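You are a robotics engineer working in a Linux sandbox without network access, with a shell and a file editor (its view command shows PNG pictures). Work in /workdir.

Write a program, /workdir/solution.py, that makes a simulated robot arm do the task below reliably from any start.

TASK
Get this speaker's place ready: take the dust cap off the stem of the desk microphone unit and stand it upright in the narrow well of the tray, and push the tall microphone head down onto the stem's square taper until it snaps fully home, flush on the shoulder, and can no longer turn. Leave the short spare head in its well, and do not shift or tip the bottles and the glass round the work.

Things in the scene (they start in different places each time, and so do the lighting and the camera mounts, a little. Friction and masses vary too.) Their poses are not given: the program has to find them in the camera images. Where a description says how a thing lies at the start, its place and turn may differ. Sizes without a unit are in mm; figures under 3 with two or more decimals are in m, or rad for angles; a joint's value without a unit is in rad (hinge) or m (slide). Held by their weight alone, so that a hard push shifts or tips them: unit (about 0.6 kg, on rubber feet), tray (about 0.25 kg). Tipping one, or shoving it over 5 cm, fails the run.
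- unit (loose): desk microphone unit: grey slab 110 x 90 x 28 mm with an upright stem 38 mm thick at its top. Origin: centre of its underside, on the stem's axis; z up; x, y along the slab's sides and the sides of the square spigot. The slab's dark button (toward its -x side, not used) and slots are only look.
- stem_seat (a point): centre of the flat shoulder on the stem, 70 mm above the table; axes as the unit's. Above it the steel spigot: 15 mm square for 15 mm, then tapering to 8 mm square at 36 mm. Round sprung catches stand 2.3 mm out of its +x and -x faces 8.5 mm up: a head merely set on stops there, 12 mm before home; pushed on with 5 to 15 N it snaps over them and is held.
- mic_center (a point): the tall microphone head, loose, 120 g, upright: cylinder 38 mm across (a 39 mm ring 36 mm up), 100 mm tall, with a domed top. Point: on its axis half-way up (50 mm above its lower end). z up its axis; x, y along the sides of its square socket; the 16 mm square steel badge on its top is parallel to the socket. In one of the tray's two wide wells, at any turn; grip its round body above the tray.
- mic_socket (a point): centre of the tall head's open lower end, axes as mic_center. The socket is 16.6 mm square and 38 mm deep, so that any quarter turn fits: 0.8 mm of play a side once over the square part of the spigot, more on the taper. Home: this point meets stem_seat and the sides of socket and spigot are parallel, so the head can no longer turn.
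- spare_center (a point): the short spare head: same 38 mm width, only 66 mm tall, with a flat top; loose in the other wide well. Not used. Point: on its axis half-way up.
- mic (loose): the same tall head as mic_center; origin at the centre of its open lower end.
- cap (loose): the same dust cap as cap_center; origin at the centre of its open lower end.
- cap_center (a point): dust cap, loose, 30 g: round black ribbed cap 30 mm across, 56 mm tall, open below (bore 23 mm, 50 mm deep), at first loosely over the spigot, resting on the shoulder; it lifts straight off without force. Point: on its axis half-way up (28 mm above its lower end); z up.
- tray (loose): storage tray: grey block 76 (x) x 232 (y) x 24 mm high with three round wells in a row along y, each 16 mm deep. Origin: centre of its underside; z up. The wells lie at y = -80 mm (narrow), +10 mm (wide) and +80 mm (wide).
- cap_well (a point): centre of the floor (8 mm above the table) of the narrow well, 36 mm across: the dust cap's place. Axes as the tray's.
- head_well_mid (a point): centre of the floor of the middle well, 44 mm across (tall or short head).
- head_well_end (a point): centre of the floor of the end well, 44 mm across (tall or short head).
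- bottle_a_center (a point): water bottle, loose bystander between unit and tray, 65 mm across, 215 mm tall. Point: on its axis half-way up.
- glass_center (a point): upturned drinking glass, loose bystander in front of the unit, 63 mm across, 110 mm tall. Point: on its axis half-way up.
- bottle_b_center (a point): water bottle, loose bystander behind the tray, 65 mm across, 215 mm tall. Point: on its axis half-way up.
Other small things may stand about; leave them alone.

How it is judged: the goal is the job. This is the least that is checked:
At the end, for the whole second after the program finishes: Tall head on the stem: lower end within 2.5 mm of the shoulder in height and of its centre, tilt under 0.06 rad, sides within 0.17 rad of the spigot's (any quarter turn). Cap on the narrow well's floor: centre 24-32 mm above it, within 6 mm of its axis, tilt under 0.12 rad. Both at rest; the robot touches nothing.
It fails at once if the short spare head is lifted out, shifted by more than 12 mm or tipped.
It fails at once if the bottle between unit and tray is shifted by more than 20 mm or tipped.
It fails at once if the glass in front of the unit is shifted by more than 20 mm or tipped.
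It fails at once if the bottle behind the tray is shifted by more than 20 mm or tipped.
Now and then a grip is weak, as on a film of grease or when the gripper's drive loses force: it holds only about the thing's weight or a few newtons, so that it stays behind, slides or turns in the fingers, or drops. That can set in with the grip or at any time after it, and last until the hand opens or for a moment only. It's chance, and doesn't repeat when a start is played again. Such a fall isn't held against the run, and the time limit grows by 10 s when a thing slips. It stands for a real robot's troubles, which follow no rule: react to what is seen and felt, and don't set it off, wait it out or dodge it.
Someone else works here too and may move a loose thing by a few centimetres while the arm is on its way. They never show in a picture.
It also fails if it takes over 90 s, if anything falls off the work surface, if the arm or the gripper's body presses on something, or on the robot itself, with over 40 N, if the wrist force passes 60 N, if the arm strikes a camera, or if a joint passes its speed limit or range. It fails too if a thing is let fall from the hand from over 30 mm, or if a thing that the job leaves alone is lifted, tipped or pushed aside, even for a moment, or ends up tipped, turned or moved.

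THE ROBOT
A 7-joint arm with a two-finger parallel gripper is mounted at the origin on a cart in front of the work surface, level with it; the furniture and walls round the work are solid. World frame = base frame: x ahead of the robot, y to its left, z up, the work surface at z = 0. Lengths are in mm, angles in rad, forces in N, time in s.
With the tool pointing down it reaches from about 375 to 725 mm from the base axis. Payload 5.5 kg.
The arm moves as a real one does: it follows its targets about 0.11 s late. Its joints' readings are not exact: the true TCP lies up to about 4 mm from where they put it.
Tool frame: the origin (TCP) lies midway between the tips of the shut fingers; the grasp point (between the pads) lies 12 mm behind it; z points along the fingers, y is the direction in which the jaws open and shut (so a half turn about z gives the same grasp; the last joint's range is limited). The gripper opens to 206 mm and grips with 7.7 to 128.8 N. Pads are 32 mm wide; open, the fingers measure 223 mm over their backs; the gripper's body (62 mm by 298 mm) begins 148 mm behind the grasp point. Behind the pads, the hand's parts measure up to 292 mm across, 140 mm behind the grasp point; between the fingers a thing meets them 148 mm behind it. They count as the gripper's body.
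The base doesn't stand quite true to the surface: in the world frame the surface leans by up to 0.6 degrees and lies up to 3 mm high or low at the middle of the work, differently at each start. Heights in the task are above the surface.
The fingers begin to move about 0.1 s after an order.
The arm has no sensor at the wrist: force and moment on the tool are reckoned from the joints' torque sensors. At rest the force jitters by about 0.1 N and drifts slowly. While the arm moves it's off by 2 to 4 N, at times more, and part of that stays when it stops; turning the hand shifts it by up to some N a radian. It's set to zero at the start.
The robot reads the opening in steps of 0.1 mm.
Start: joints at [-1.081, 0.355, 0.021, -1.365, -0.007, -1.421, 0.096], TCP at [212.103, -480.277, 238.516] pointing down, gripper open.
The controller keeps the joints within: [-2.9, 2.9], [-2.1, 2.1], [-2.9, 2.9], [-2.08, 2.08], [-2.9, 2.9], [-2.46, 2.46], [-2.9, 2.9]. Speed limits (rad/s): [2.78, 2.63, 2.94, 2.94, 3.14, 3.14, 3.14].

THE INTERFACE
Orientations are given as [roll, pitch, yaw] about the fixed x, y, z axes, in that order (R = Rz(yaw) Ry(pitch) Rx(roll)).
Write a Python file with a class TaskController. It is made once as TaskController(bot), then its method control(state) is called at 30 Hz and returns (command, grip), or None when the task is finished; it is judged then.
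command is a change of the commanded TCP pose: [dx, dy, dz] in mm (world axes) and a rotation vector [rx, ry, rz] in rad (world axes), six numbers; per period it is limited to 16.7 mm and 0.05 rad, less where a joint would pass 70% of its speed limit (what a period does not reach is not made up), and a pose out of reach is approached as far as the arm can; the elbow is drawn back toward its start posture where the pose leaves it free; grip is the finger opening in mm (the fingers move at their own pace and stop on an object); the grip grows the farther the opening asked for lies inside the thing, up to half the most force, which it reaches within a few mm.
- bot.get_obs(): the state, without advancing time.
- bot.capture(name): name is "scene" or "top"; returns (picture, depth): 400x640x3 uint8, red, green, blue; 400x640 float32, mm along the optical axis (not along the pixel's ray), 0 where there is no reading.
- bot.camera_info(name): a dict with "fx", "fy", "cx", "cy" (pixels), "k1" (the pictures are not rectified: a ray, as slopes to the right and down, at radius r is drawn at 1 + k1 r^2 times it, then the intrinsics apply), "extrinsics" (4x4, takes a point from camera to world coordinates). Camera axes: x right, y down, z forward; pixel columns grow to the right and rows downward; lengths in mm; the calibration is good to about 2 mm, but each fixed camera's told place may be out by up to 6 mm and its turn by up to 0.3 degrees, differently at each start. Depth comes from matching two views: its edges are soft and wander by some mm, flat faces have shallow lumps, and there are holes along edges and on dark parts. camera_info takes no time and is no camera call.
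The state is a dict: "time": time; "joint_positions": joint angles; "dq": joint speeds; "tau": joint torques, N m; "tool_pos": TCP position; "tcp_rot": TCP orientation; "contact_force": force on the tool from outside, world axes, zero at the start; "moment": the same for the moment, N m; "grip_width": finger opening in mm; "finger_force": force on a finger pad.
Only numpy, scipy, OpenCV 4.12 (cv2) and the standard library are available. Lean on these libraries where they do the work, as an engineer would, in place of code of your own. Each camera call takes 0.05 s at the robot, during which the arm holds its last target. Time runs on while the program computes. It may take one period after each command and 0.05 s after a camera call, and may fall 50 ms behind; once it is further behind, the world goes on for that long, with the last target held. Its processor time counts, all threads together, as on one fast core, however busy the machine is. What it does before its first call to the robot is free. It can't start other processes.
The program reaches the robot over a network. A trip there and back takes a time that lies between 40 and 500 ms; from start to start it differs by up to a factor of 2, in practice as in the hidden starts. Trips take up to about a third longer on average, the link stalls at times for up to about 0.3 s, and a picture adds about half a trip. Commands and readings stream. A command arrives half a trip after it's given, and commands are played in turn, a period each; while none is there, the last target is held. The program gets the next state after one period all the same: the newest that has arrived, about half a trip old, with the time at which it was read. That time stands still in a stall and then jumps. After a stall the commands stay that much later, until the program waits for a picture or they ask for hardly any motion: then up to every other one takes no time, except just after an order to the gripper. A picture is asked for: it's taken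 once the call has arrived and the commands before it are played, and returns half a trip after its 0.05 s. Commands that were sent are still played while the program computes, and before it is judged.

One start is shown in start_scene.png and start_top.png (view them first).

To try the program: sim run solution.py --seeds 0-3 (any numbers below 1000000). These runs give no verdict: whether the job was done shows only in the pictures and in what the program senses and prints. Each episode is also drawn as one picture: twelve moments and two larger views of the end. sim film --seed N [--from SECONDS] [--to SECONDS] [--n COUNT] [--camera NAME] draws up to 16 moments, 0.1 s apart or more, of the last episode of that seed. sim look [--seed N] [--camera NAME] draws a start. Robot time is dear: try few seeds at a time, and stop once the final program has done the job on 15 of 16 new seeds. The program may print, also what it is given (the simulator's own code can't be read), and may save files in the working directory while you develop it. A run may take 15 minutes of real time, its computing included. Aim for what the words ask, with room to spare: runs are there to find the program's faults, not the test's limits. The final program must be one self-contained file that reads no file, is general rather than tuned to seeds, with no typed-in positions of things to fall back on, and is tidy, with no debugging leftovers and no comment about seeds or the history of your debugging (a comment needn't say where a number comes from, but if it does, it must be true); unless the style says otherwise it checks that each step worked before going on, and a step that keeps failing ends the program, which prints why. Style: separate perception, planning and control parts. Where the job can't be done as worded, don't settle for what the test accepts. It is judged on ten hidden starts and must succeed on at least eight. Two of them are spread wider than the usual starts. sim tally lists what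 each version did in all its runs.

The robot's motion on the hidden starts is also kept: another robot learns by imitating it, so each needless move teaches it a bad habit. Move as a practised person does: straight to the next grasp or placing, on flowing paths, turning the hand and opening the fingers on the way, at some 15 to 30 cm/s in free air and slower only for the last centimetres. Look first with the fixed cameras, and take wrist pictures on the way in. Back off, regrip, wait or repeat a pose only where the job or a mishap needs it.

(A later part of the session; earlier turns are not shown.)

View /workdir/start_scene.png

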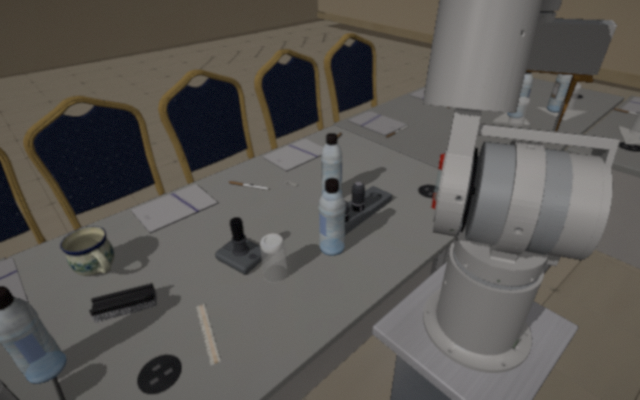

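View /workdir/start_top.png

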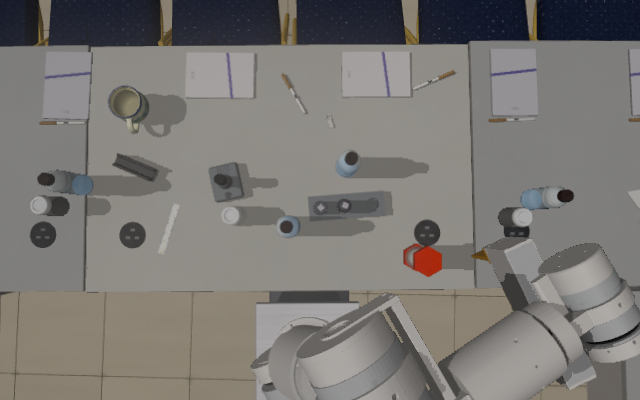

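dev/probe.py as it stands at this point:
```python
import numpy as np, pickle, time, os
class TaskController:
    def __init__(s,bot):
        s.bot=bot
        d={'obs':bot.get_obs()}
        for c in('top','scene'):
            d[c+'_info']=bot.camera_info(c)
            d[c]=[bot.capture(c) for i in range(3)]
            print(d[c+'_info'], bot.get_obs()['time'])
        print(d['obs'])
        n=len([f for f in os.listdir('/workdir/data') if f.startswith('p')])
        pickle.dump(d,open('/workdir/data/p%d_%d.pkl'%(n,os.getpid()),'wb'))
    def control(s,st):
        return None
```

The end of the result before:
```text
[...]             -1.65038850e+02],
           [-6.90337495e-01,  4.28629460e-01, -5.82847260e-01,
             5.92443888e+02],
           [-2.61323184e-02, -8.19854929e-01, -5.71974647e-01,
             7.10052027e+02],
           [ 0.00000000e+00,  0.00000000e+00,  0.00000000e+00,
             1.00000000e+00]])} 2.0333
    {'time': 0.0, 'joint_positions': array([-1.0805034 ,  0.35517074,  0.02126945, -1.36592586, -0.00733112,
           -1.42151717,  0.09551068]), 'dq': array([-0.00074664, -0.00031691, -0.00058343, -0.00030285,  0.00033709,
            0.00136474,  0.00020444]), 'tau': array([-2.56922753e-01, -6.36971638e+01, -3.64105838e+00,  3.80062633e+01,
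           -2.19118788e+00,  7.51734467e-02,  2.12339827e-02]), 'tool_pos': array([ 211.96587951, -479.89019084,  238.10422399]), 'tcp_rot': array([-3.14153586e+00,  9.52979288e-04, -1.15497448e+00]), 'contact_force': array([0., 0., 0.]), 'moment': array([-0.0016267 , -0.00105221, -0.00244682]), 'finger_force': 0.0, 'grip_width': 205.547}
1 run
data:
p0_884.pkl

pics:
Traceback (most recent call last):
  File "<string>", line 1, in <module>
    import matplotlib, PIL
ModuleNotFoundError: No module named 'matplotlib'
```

```bash
cd /workdir; sed -i 's/range(3)/range(4)/; s/print(d\[c+._info.\], /print(/; s/print(d\[.obs.\])/pass/' dev/probe.py; rm data/*; for i in 0 1 2 3 4 5 6 7; do sim run dev/probe.py --seeds $i-$i | tr '\n' ' '; echo; mv data/p0_* data/s$i.pkl; done; ls data pics; sim look --seed 1; sim look --seed 1 --camera foo
```

```text
seed 0: ran (4.14 s)   peaks (forces smoothed over 0.04 s; joint_speed as a share of its limit): {'wrist_N': 0.1, 'joint_speed': 0.0}   printed:     1.3167     2.7417 1 run 
seed 1: ran (4.51 s)   peaks (forces smoothed over 0.04 s; joint_speed as a share of its limit): {'wrist_N': 0.09, 'joint_speed': 0.0}   printed:     1.4917     3.0917 1 run 
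seed 2: ran (4.75 s)   peaks (forces smoothed over 0.04 s; joint_speed as a share of its limit): {'wrist_N': 0.08, 'joint_speed': 0.0}   printed:     1.6     3.325 1 run 
seed 3: ran (5.41 s)   peaks (forces smoothed over 0.04 s; joint_speed as a share of its limit): {'wrist_N': 0.03, 'joint_speed': 0.0}   printed:     1.9083     3.9583 1 run 
seed 4: ran (4.28 s)   peaks (forces smoothed over 0.04 s; joint_speed as a share of its limit): {'wrist_N': 0.04, 'joint_speed': 0.0}   printed:     1.3833     2.875 1 run 
seed 5: ran (4.84 s)   peaks (forces smoothed over 0.04 s; joint_speed as a share of its limit): {'wrist_N': 0.07, 'joint_speed': 0.0}   printed:     1.65     3.4083 1 run 
seed 6: ran (4.05 s)   peaks (forces smoothed over 0.04 s; joint_speed as a share of its limit): {'wrist_N': 0.06, 'joint_speed': 0.0}   printed:     1.275     2.6583 1 run 
seed 7: ran (5.11 s)   peaks (forces smoothed over 0.04 s; joint_speed as a share of its limit): {'wrist_N': 0.03, 'joint_speed': 0.0}   printed:     1.7583     3.6667 1 run 
data:
s0.pkl
s1.pkl
s2.pkl
s3.pkl
s4.pkl
s5.pkl
s6.pkl
s7.pkl

pics:
picture: /workdir/pics/look_1.png
refused: cameras: scene, top
```

```bash
cd /workdir; cat > dev/v.py <<'E'
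import pickle,numpy as np,cv2
T=[];S=[]
for i in range(8):
    d=pickle.load(open(f'data/s{i}.pkl','rb'))
    T.append(d['top'][0][0][60:320,100:500,::-1]);S.append(d['scene'][0][0][80:340,100:500,::-1])
for n,A in(('T',T),('S',S)):
    cv2.imwrite(f'pics/{n}.png',cv2.resize(np.vstack([np.hstack(A[i:i+2]) for i in range(0,8,2)]),None,fx=1.6,fy=1.6,interpolation=cv2.INTER_CUBIC))
d=pickle.load(open(f'data/s0.pkl','rb'))
rows=[]
for c,(x0,y0) in(('top',(190,130)),('scene',(200,130))):
    im,de=d[c][0]
    a=im[y0:y0+150,x0:x0+220,::-1]; z=de[y0:y0+150,x0:x0+220]
    lo,hi=np.percentile(z[z>0],[.1,99.9])
    b=cv2.applyColorMap(np.clip((z-lo)/(hi-lo)*255,0,255).astype('u1'),cv2.COLORMAP_TURBO); b[z==0]=0
    rows.append(np.hstack([a,b]))
    print(c,np.std(d[c][0][0].astype(float)-d[c][1][0])/1.41, np.median(np.abs(d[c][0][1]-d[c][1][1])))
cv2.imwrite('pics/z.png',cv2.resize(np.vstack(rows),None,fx=4.4,fy=4.4,interpolation=cv2.INTER_NEAREST))
E
python3 dev/v.py
```

View /workdir/pics/T.png

View /workdir/pics/S.png

View /workdir/pics/z.png

```text
top 1.0643853392488751 3.2198486
scene 0.8062428385959175 1.6256714
```

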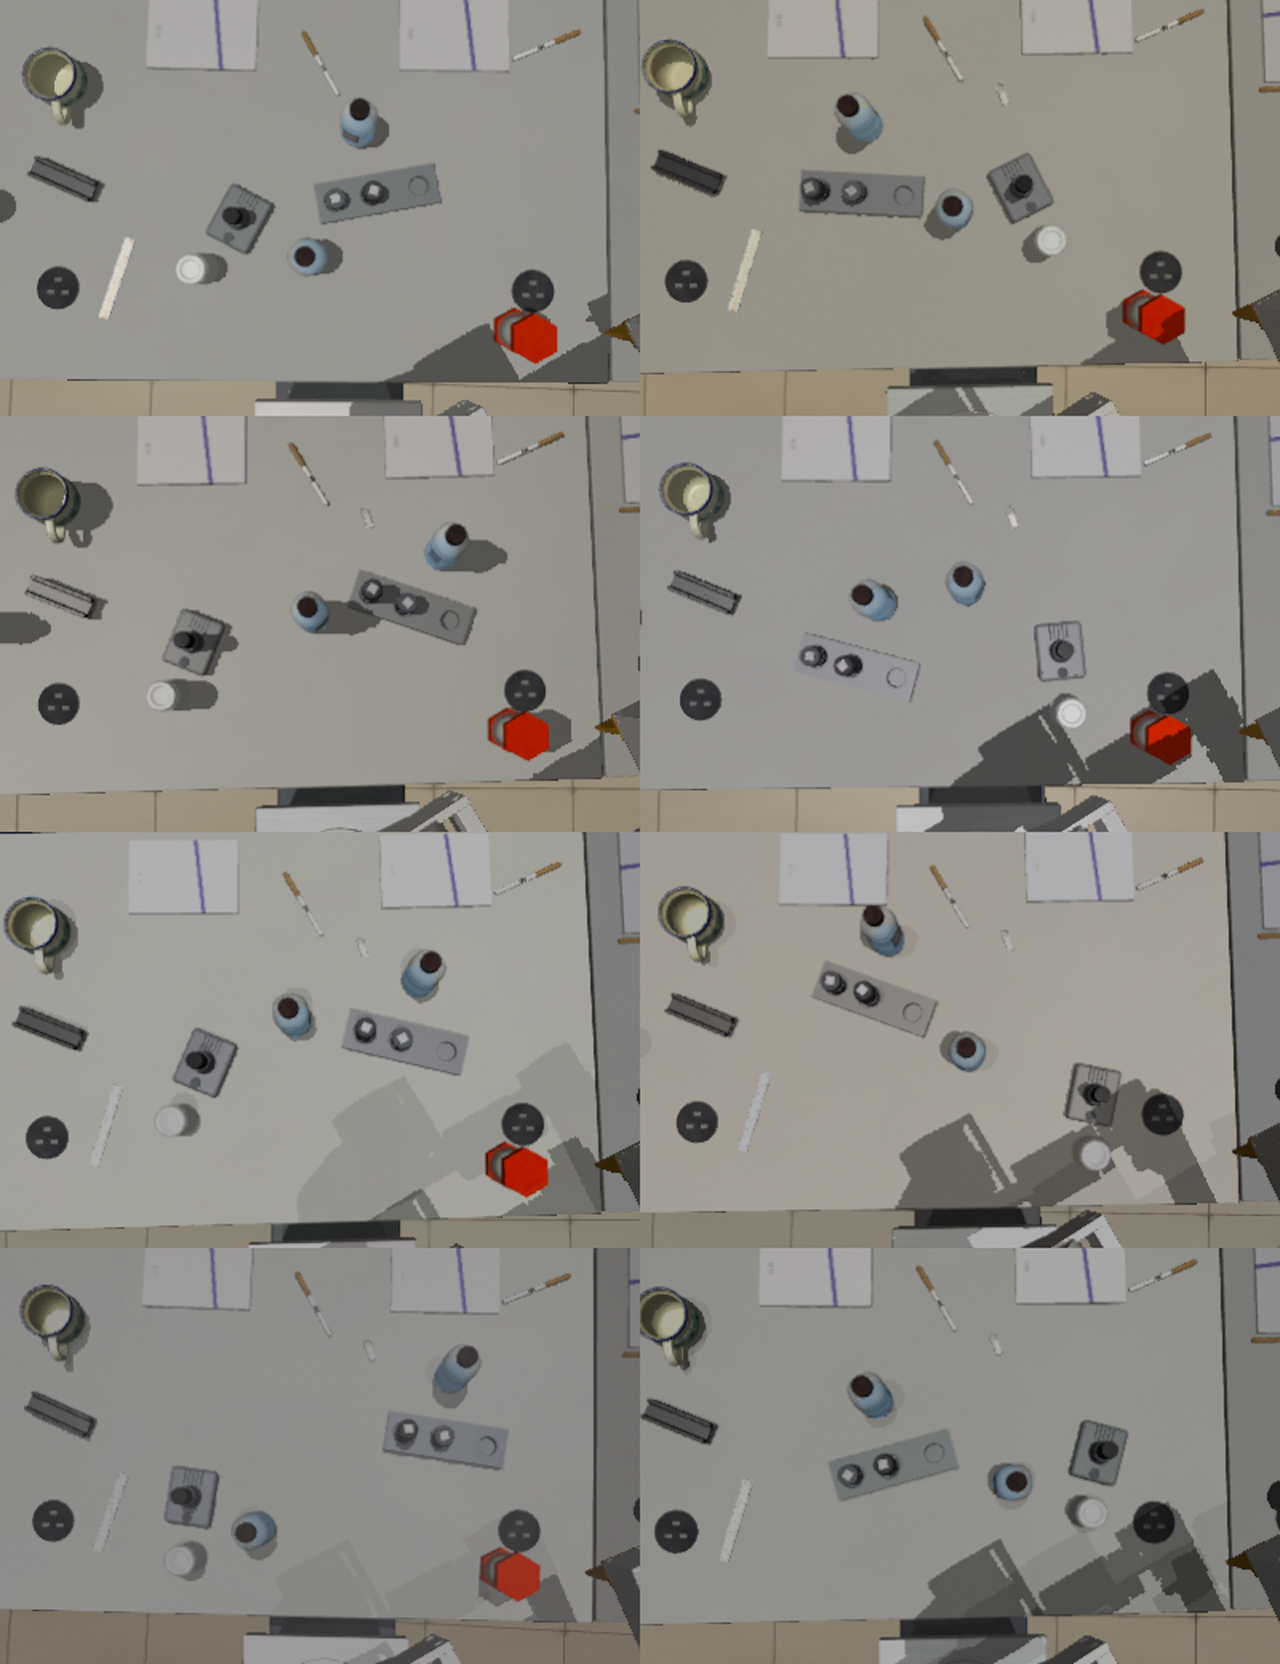

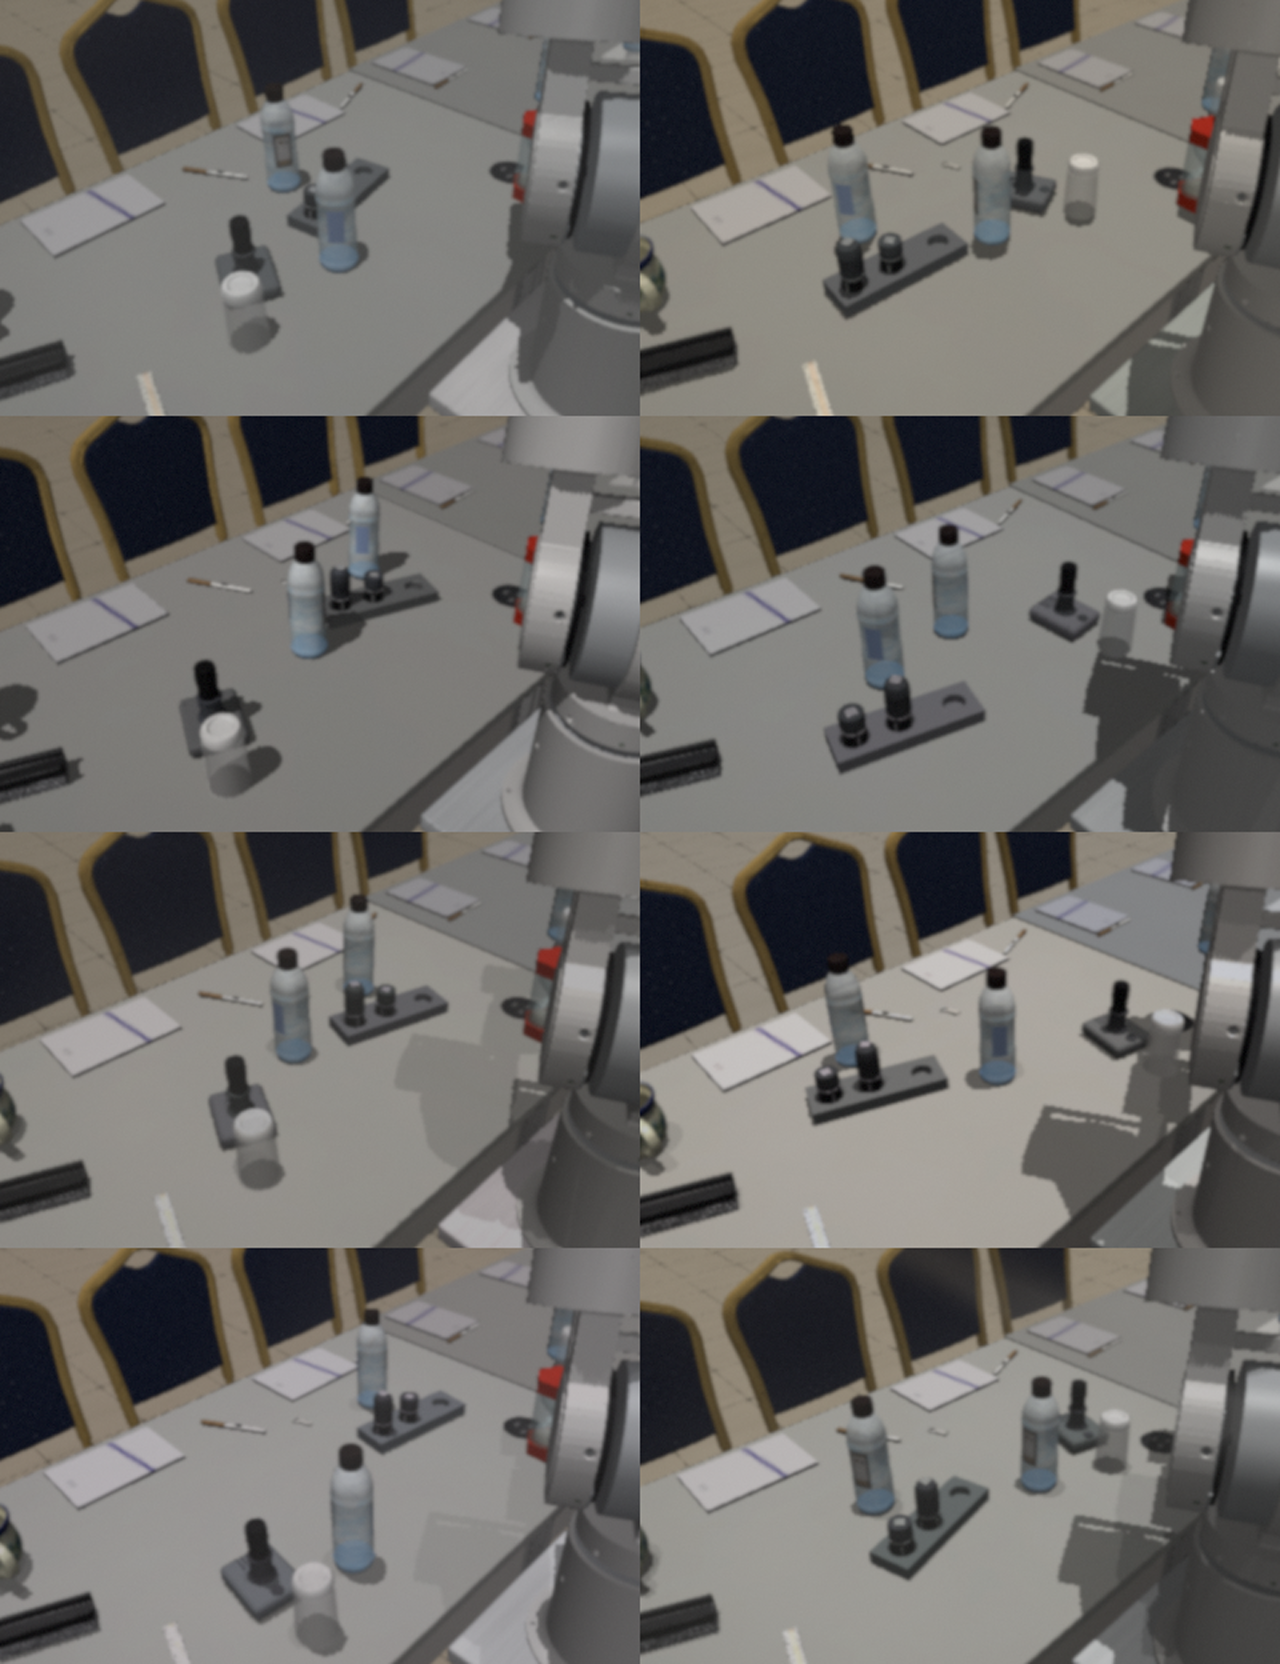

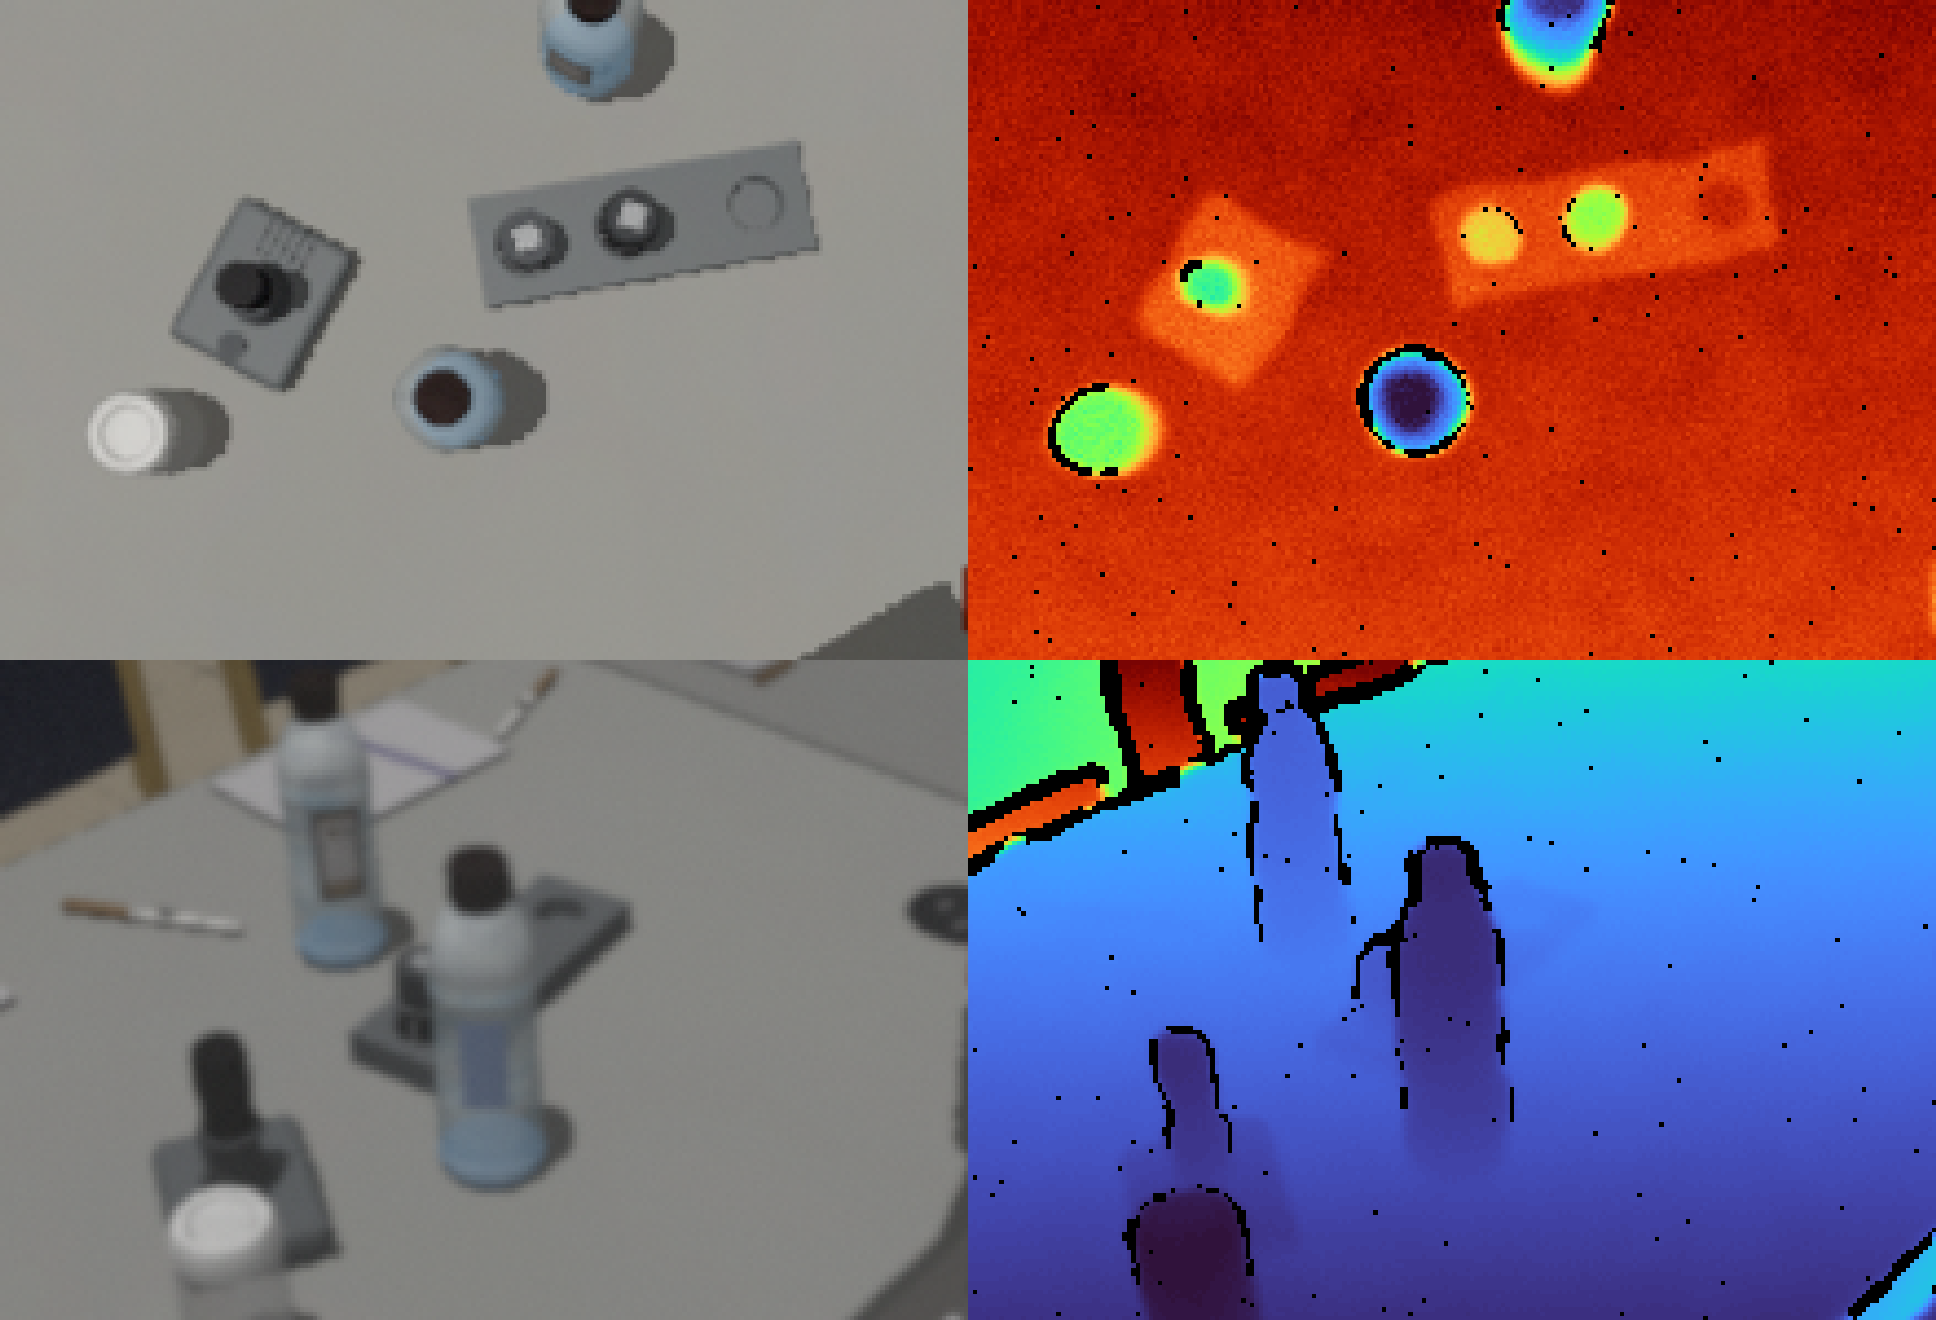

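```bash
cd /workdir; cat > dev/v2.py <<'E'
import pickle,numpy as np,cv2
P={0:(333,179),1:(209,178),2:(332,168),3:(229,215),4:(328,182),5:(240,160),6:(354,174),7:(253,195)}
R=[]
for i in range(8):
    d=pickle.load(open(f'data/s{i}.pkl','rb'))
    x,y=P[i]
    a=d['top'][0][0][y-12:y+12,x-12:x+12,::-1]
    m=np.mean([t[0] for t in d['top']],0)[y-12:y+12,x-12:x+12,::-1]
    R.append(np.vstack([a,m]))
    print(i,[np.abs(d['top'][0][0].astype(float)-t[0]).mean() for t in d['top'][1:]])
im=np.vstack([np.hstack(R[:4]),np.hstack(R[4:])])
cv2.imwrite('pics/z.png',cv2.resize(np.clip(im*1.4,0,255).astype('u1'),None,fx=15,fy=15,interpolation=cv2.INTER_NEAREST))
E
python3 dev/v2.py
```

View /workdir/pics/z.png

```text
0 [np.float64(0.7611197916666667), np.float64(0.7612682291666667), np.float64(0.75922265625)]
1 [np.float64(0.7690703125), np.float64(0.7685143229166667), np.float64(0.76762890625)]
2 [np.float64(0.7859205729166666), np.float64(0.7857760416666667), np.float64(0.78727734375)]
3 [np.float64(0.7005065104166667), np.float64(0.7031614583333333), np.float64(0.7023411458333333)]
4 [np.float64(0.7689830729166667), np.float64(0.7696328125), np.float64(0.7682291666666666)]
5 [np.float64(0.7796783854166667), np.float64(0.7806940104166666), np.float64(0.7825325520833334)]
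6 [np.float64(0.79553125), np.float64(0.7959947916666666), np.float64(0.79508203125)]
7 [np.float64(0.78239453125), np.float64(0.7824518229166667), np.float64(0.7830403645833334)]
```

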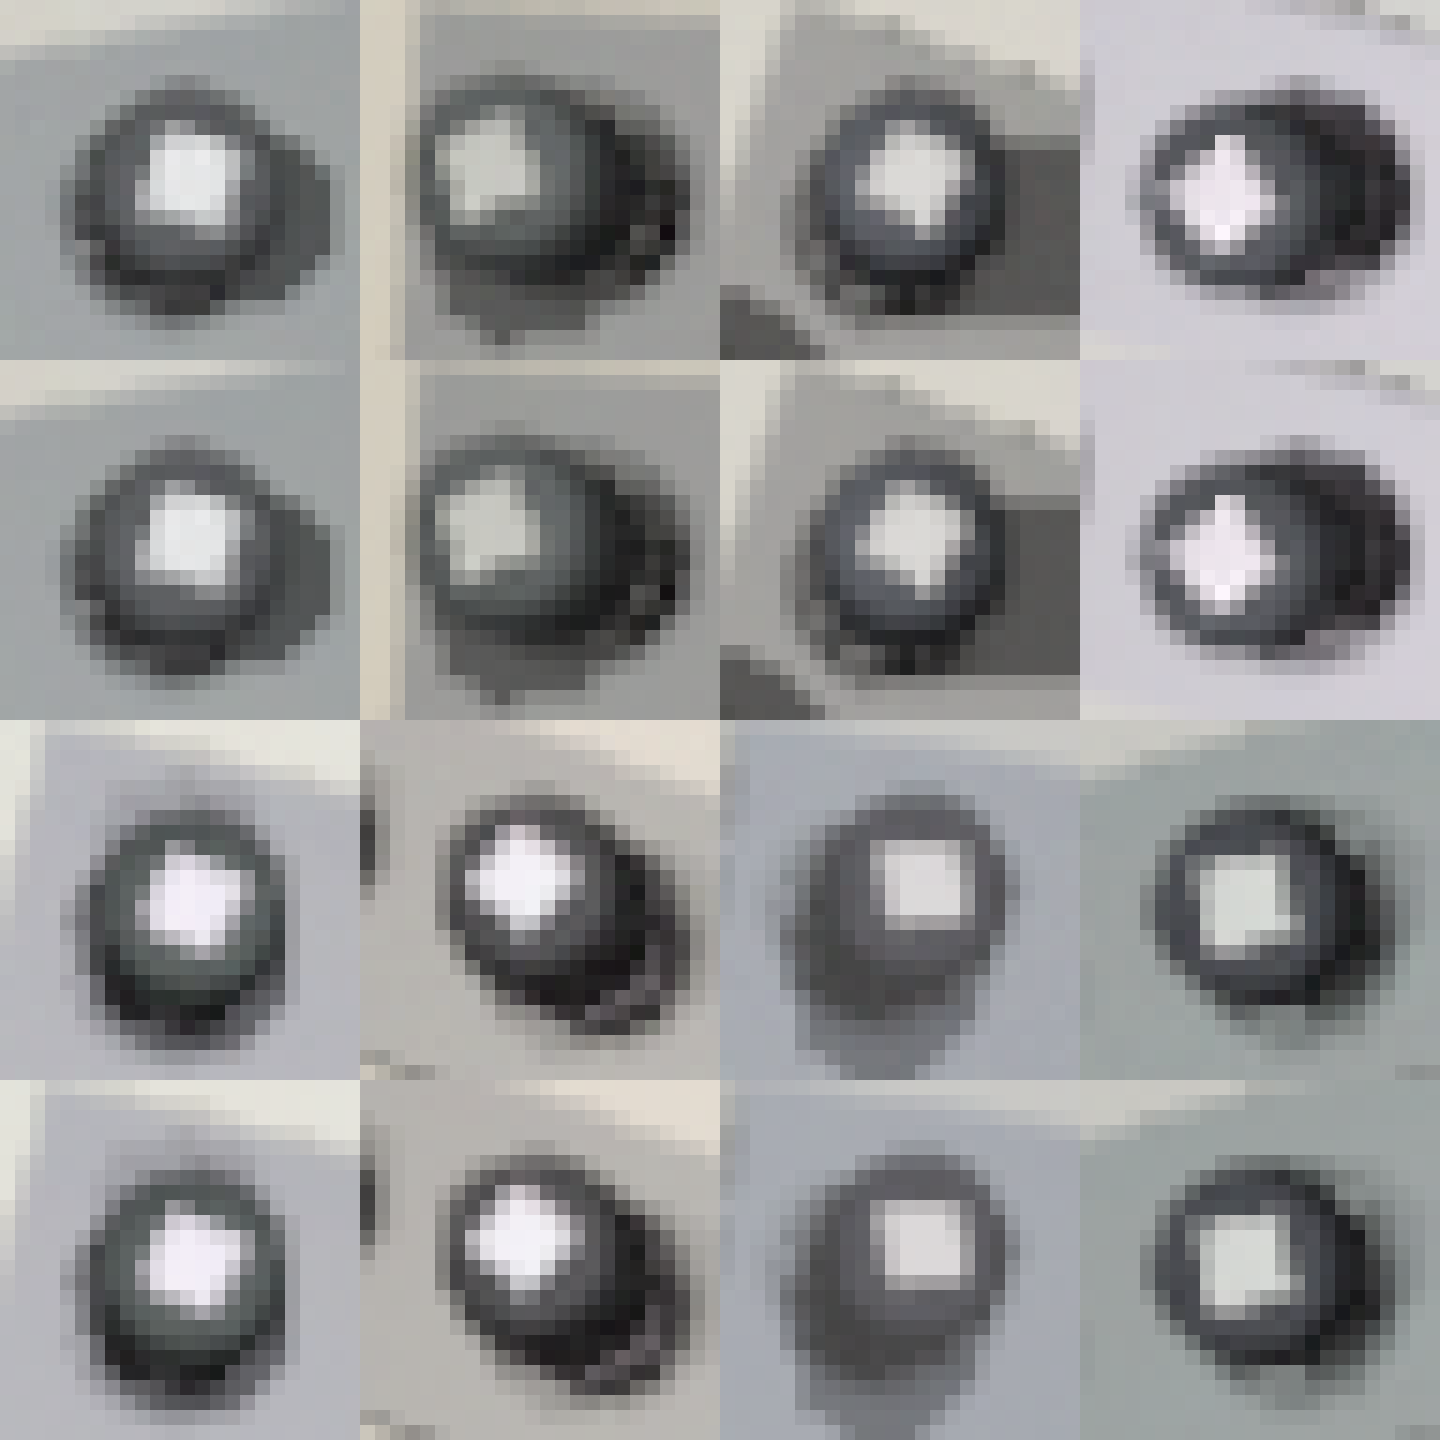

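```bash
cd /workdir; cat > dev/ex1.py <<'E'
import numpy as np, pickle
from scipy.spatial.transform import Rotation as R
class TaskController:
    def __init__(s,bot):
        s.bot=bot; s.st=bot.get_obs(); s.p=s.st['tool_pos'].copy(); s.yaw=s.st['tcp_rot'][2]; s.g=206; s.log=[]; s.shots=[]; s.gen=s.run()
    def control(s,st):
        s.st=st; s.log.append((s.p.copy(),s.yaw,s.g,st))
        c=next(s.gen,None)
        if c is None:
            pickle.dump((s.log,s.shots,{c:s.bot.camera_info(c) for c in('top','scene')}),open('/workdir/data/ex1.pkl','wb')); return None
        return c,s.g
    def move(s,p,yaw,v=250):
        p=np.array(p,float);p0=s.p.copy();y0=s.yaw
        n=int(30*max(np.linalg.norm(p-p0)/v*1.5,abs(yaw-y0)*1.3,.4))
        for i in range(1,n+1):
            u=i/n;u=u**3*(10-15*u+6*u*u)
            q=p0+(p-p0)*u;y=y0+(yaw-y0)*u
            c=[*(q-s.p),0,0,y-s.yaw];s.p=q;s.yaw=y
            yield c
    def wait(s,t):
        for i in range(int(t*30)): yield [0]*6
    def shot(s):
        s.shots.append(dict(st=s.st,p=s.p.copy(),yaw=s.yaw,top=s.bot.capture('top'),scene=s.bot.capture('scene')))
    def run(s):
        s.shot()
        yield from s.move([300,-400,300],s.yaw)
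        yield from s.move([400,300,260],-np.pi/4)
        for g in(206,120,70,38,0):
            s.g=g
            yield from s.wait(1.5); s.shot()
        s.g=70
        yield from s.move([400,300,260],np.pi/4)
        yield from s.wait(.7); s.shot()
        for p,y in(([500,200,260],0),([500,0,260],0),([500,-200,260],0),([500,-200,260],-1.57),([650,-200,260],-.8),([400,-300,260],-.8)):
            yield from s.move(p,y)
            yield from s.wait(.7); s.shot()
E
sim run dev/ex1.py --seeds 0-0; cat > dev/v3.py <<'E'
import pickle,numpy as np,cv2
log,sh,info=pickle.load(open('data/ex1.pkl','rb'))
for c in('top','scene'):
    A=[s[c][0][:,:,::-1] for s in sh[1:]]
    cv2.imwrite(f'pics/{c}.png',np.vstack([np.hstack(A[i:i+3]) for i in range(0,12,3)]))
np.set_printoptions(precision=3,suppress=True,linewidth=200)
for s in sh: print(s['p'],s['st']['tool_pos']-s['p'],s['yaw'],s['st']['tcp_rot'],s['st']['grip_width'],s['st']['contact_force'],s['st']['joint_positions'])
E
python3 dev/v3.py
```

View /workdir/pics/scene.png

View /workdir/pics/top.png

```text
seed 0: ran (38.48 s, 0.05 s of it while the program computed)
  peaks (forces smoothed over 0.04 s; joint_speed as a share of its limit): {'wrist_N': 3.23, 'joint_speed': 0.45}
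seed 0 drawn, picture: /workdir/pics/film_10_0.png
1 run
[ 211.966 -479.89   238.104] [0. 0. 0.] -1.1549744759435918 [-3.142  0.001 -1.155] 205.547 [0. 0. 0.] [-1.081  0.355  0.021 -1.366 -0.007 -1.422  0.096]
[400. 300. 260.] [ 0.151 -0.404  0.412] -0.7853981633974483 [-3.142 -0.    -0.785] 205.547 [-1.831 -0.068 -1.017] [ 0.556  0.245  0.238 -1.451 -0.058 -1.452  1.58 ]
[400. 300. 260.] [ 0.08  -0.447  0.407] -0.7853981633974483 [ 3.141 -0.    -0.785] 119.947 [-2.07   0.189 -0.559] [ 0.634  0.266  0.138 -1.423 -0.036 -1.454  1.557]
[400. 300. 260.] [ 0.242 -0.292  0.411] -0.7853981633974483 [-3.141 -0.    -0.785] 69.978 [-2.388  0.235 -0.446] [ 0.677  0.279  0.08  -1.408 -0.022 -1.455  1.543]
[400. 300. 260.] [ 0.216 -0.305  0.408] -0.7853981633974483 [-3.141 -0.    -0.785] 37.985 [-1.872  0.12  -0.39 ] [ 0.702  0.287  0.047 -1.399 -0.014 -1.456  1.534]
[400. 300. 260.] [ 0.114 -0.416  0.41 ] -0.7853981633974483 [ 3.142 -0.    -0.785] 0.428 [-2.044 -0.122 -0.522] [ 0.715  0.291  0.029 -1.394 -0.008 -1.457  1.529]
[400. 300. 260.] [-0.488 -2.617  0.286] 0.7853981633974483 [3.139 0.002 0.786] 69.978 [-6.288 -4.9   -1.382] [ 0.632  0.264  0.14  -1.428 -0.04  -1.455 -0.014]
[500. 200. 260.] [-0.34   1.652 -0.489] 0.0 [-3.139  0.002  0.   ] 69.978 [-5.028 -0.383 -0.555] [ 0.482  0.392 -0.023 -1.256  0.012 -1.494  0.46 ]
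[500.   0. 260.] [-0.171  1.193  0.256] 0.0 [-3.139  0.     0.002] 69.978 [-5.501 -2.779 -0.888] [ 0.149  0.318 -0.078 -1.365  0.027 -1.46   0.07 ]
[ 500. -200.  260.] [1.666 1.776 0.574] 0.0 [-3.141 -0.002  0.005] 69.978 [-6.456 -3.575 -0.686] [-0.251  0.402 -0.063 -1.244  0.026 -1.495 -0.316]
[ 500. -200.  260.] [ 0.371 -0.224 -0.591] -1.57 [ 3.139  0.    -1.57 ] 69.978 [2.088 0.088 0.205] [-0.187  0.436 -0.174 -1.211  0.073 -1.502  1.22 ]
[ 650. -200.  260.] [ 0.004 -0.817  0.128] -0.8 [ 3.141 -0.    -0.8  ] 69.978 [-2.526  0.983  1.047] [-0.312  0.716  0.226 -0.693 -0.151 -1.744  0.634]
[ 400. -300.  260.] [-0.088 -0.41   0.073] -0.8 [ 3.141  0.001 -0.8  ] 69.978 [-2.261  0.683  0.252] [-0.542  0.302 -0.011 -1.382  0.003 -1.458  0.247]
```

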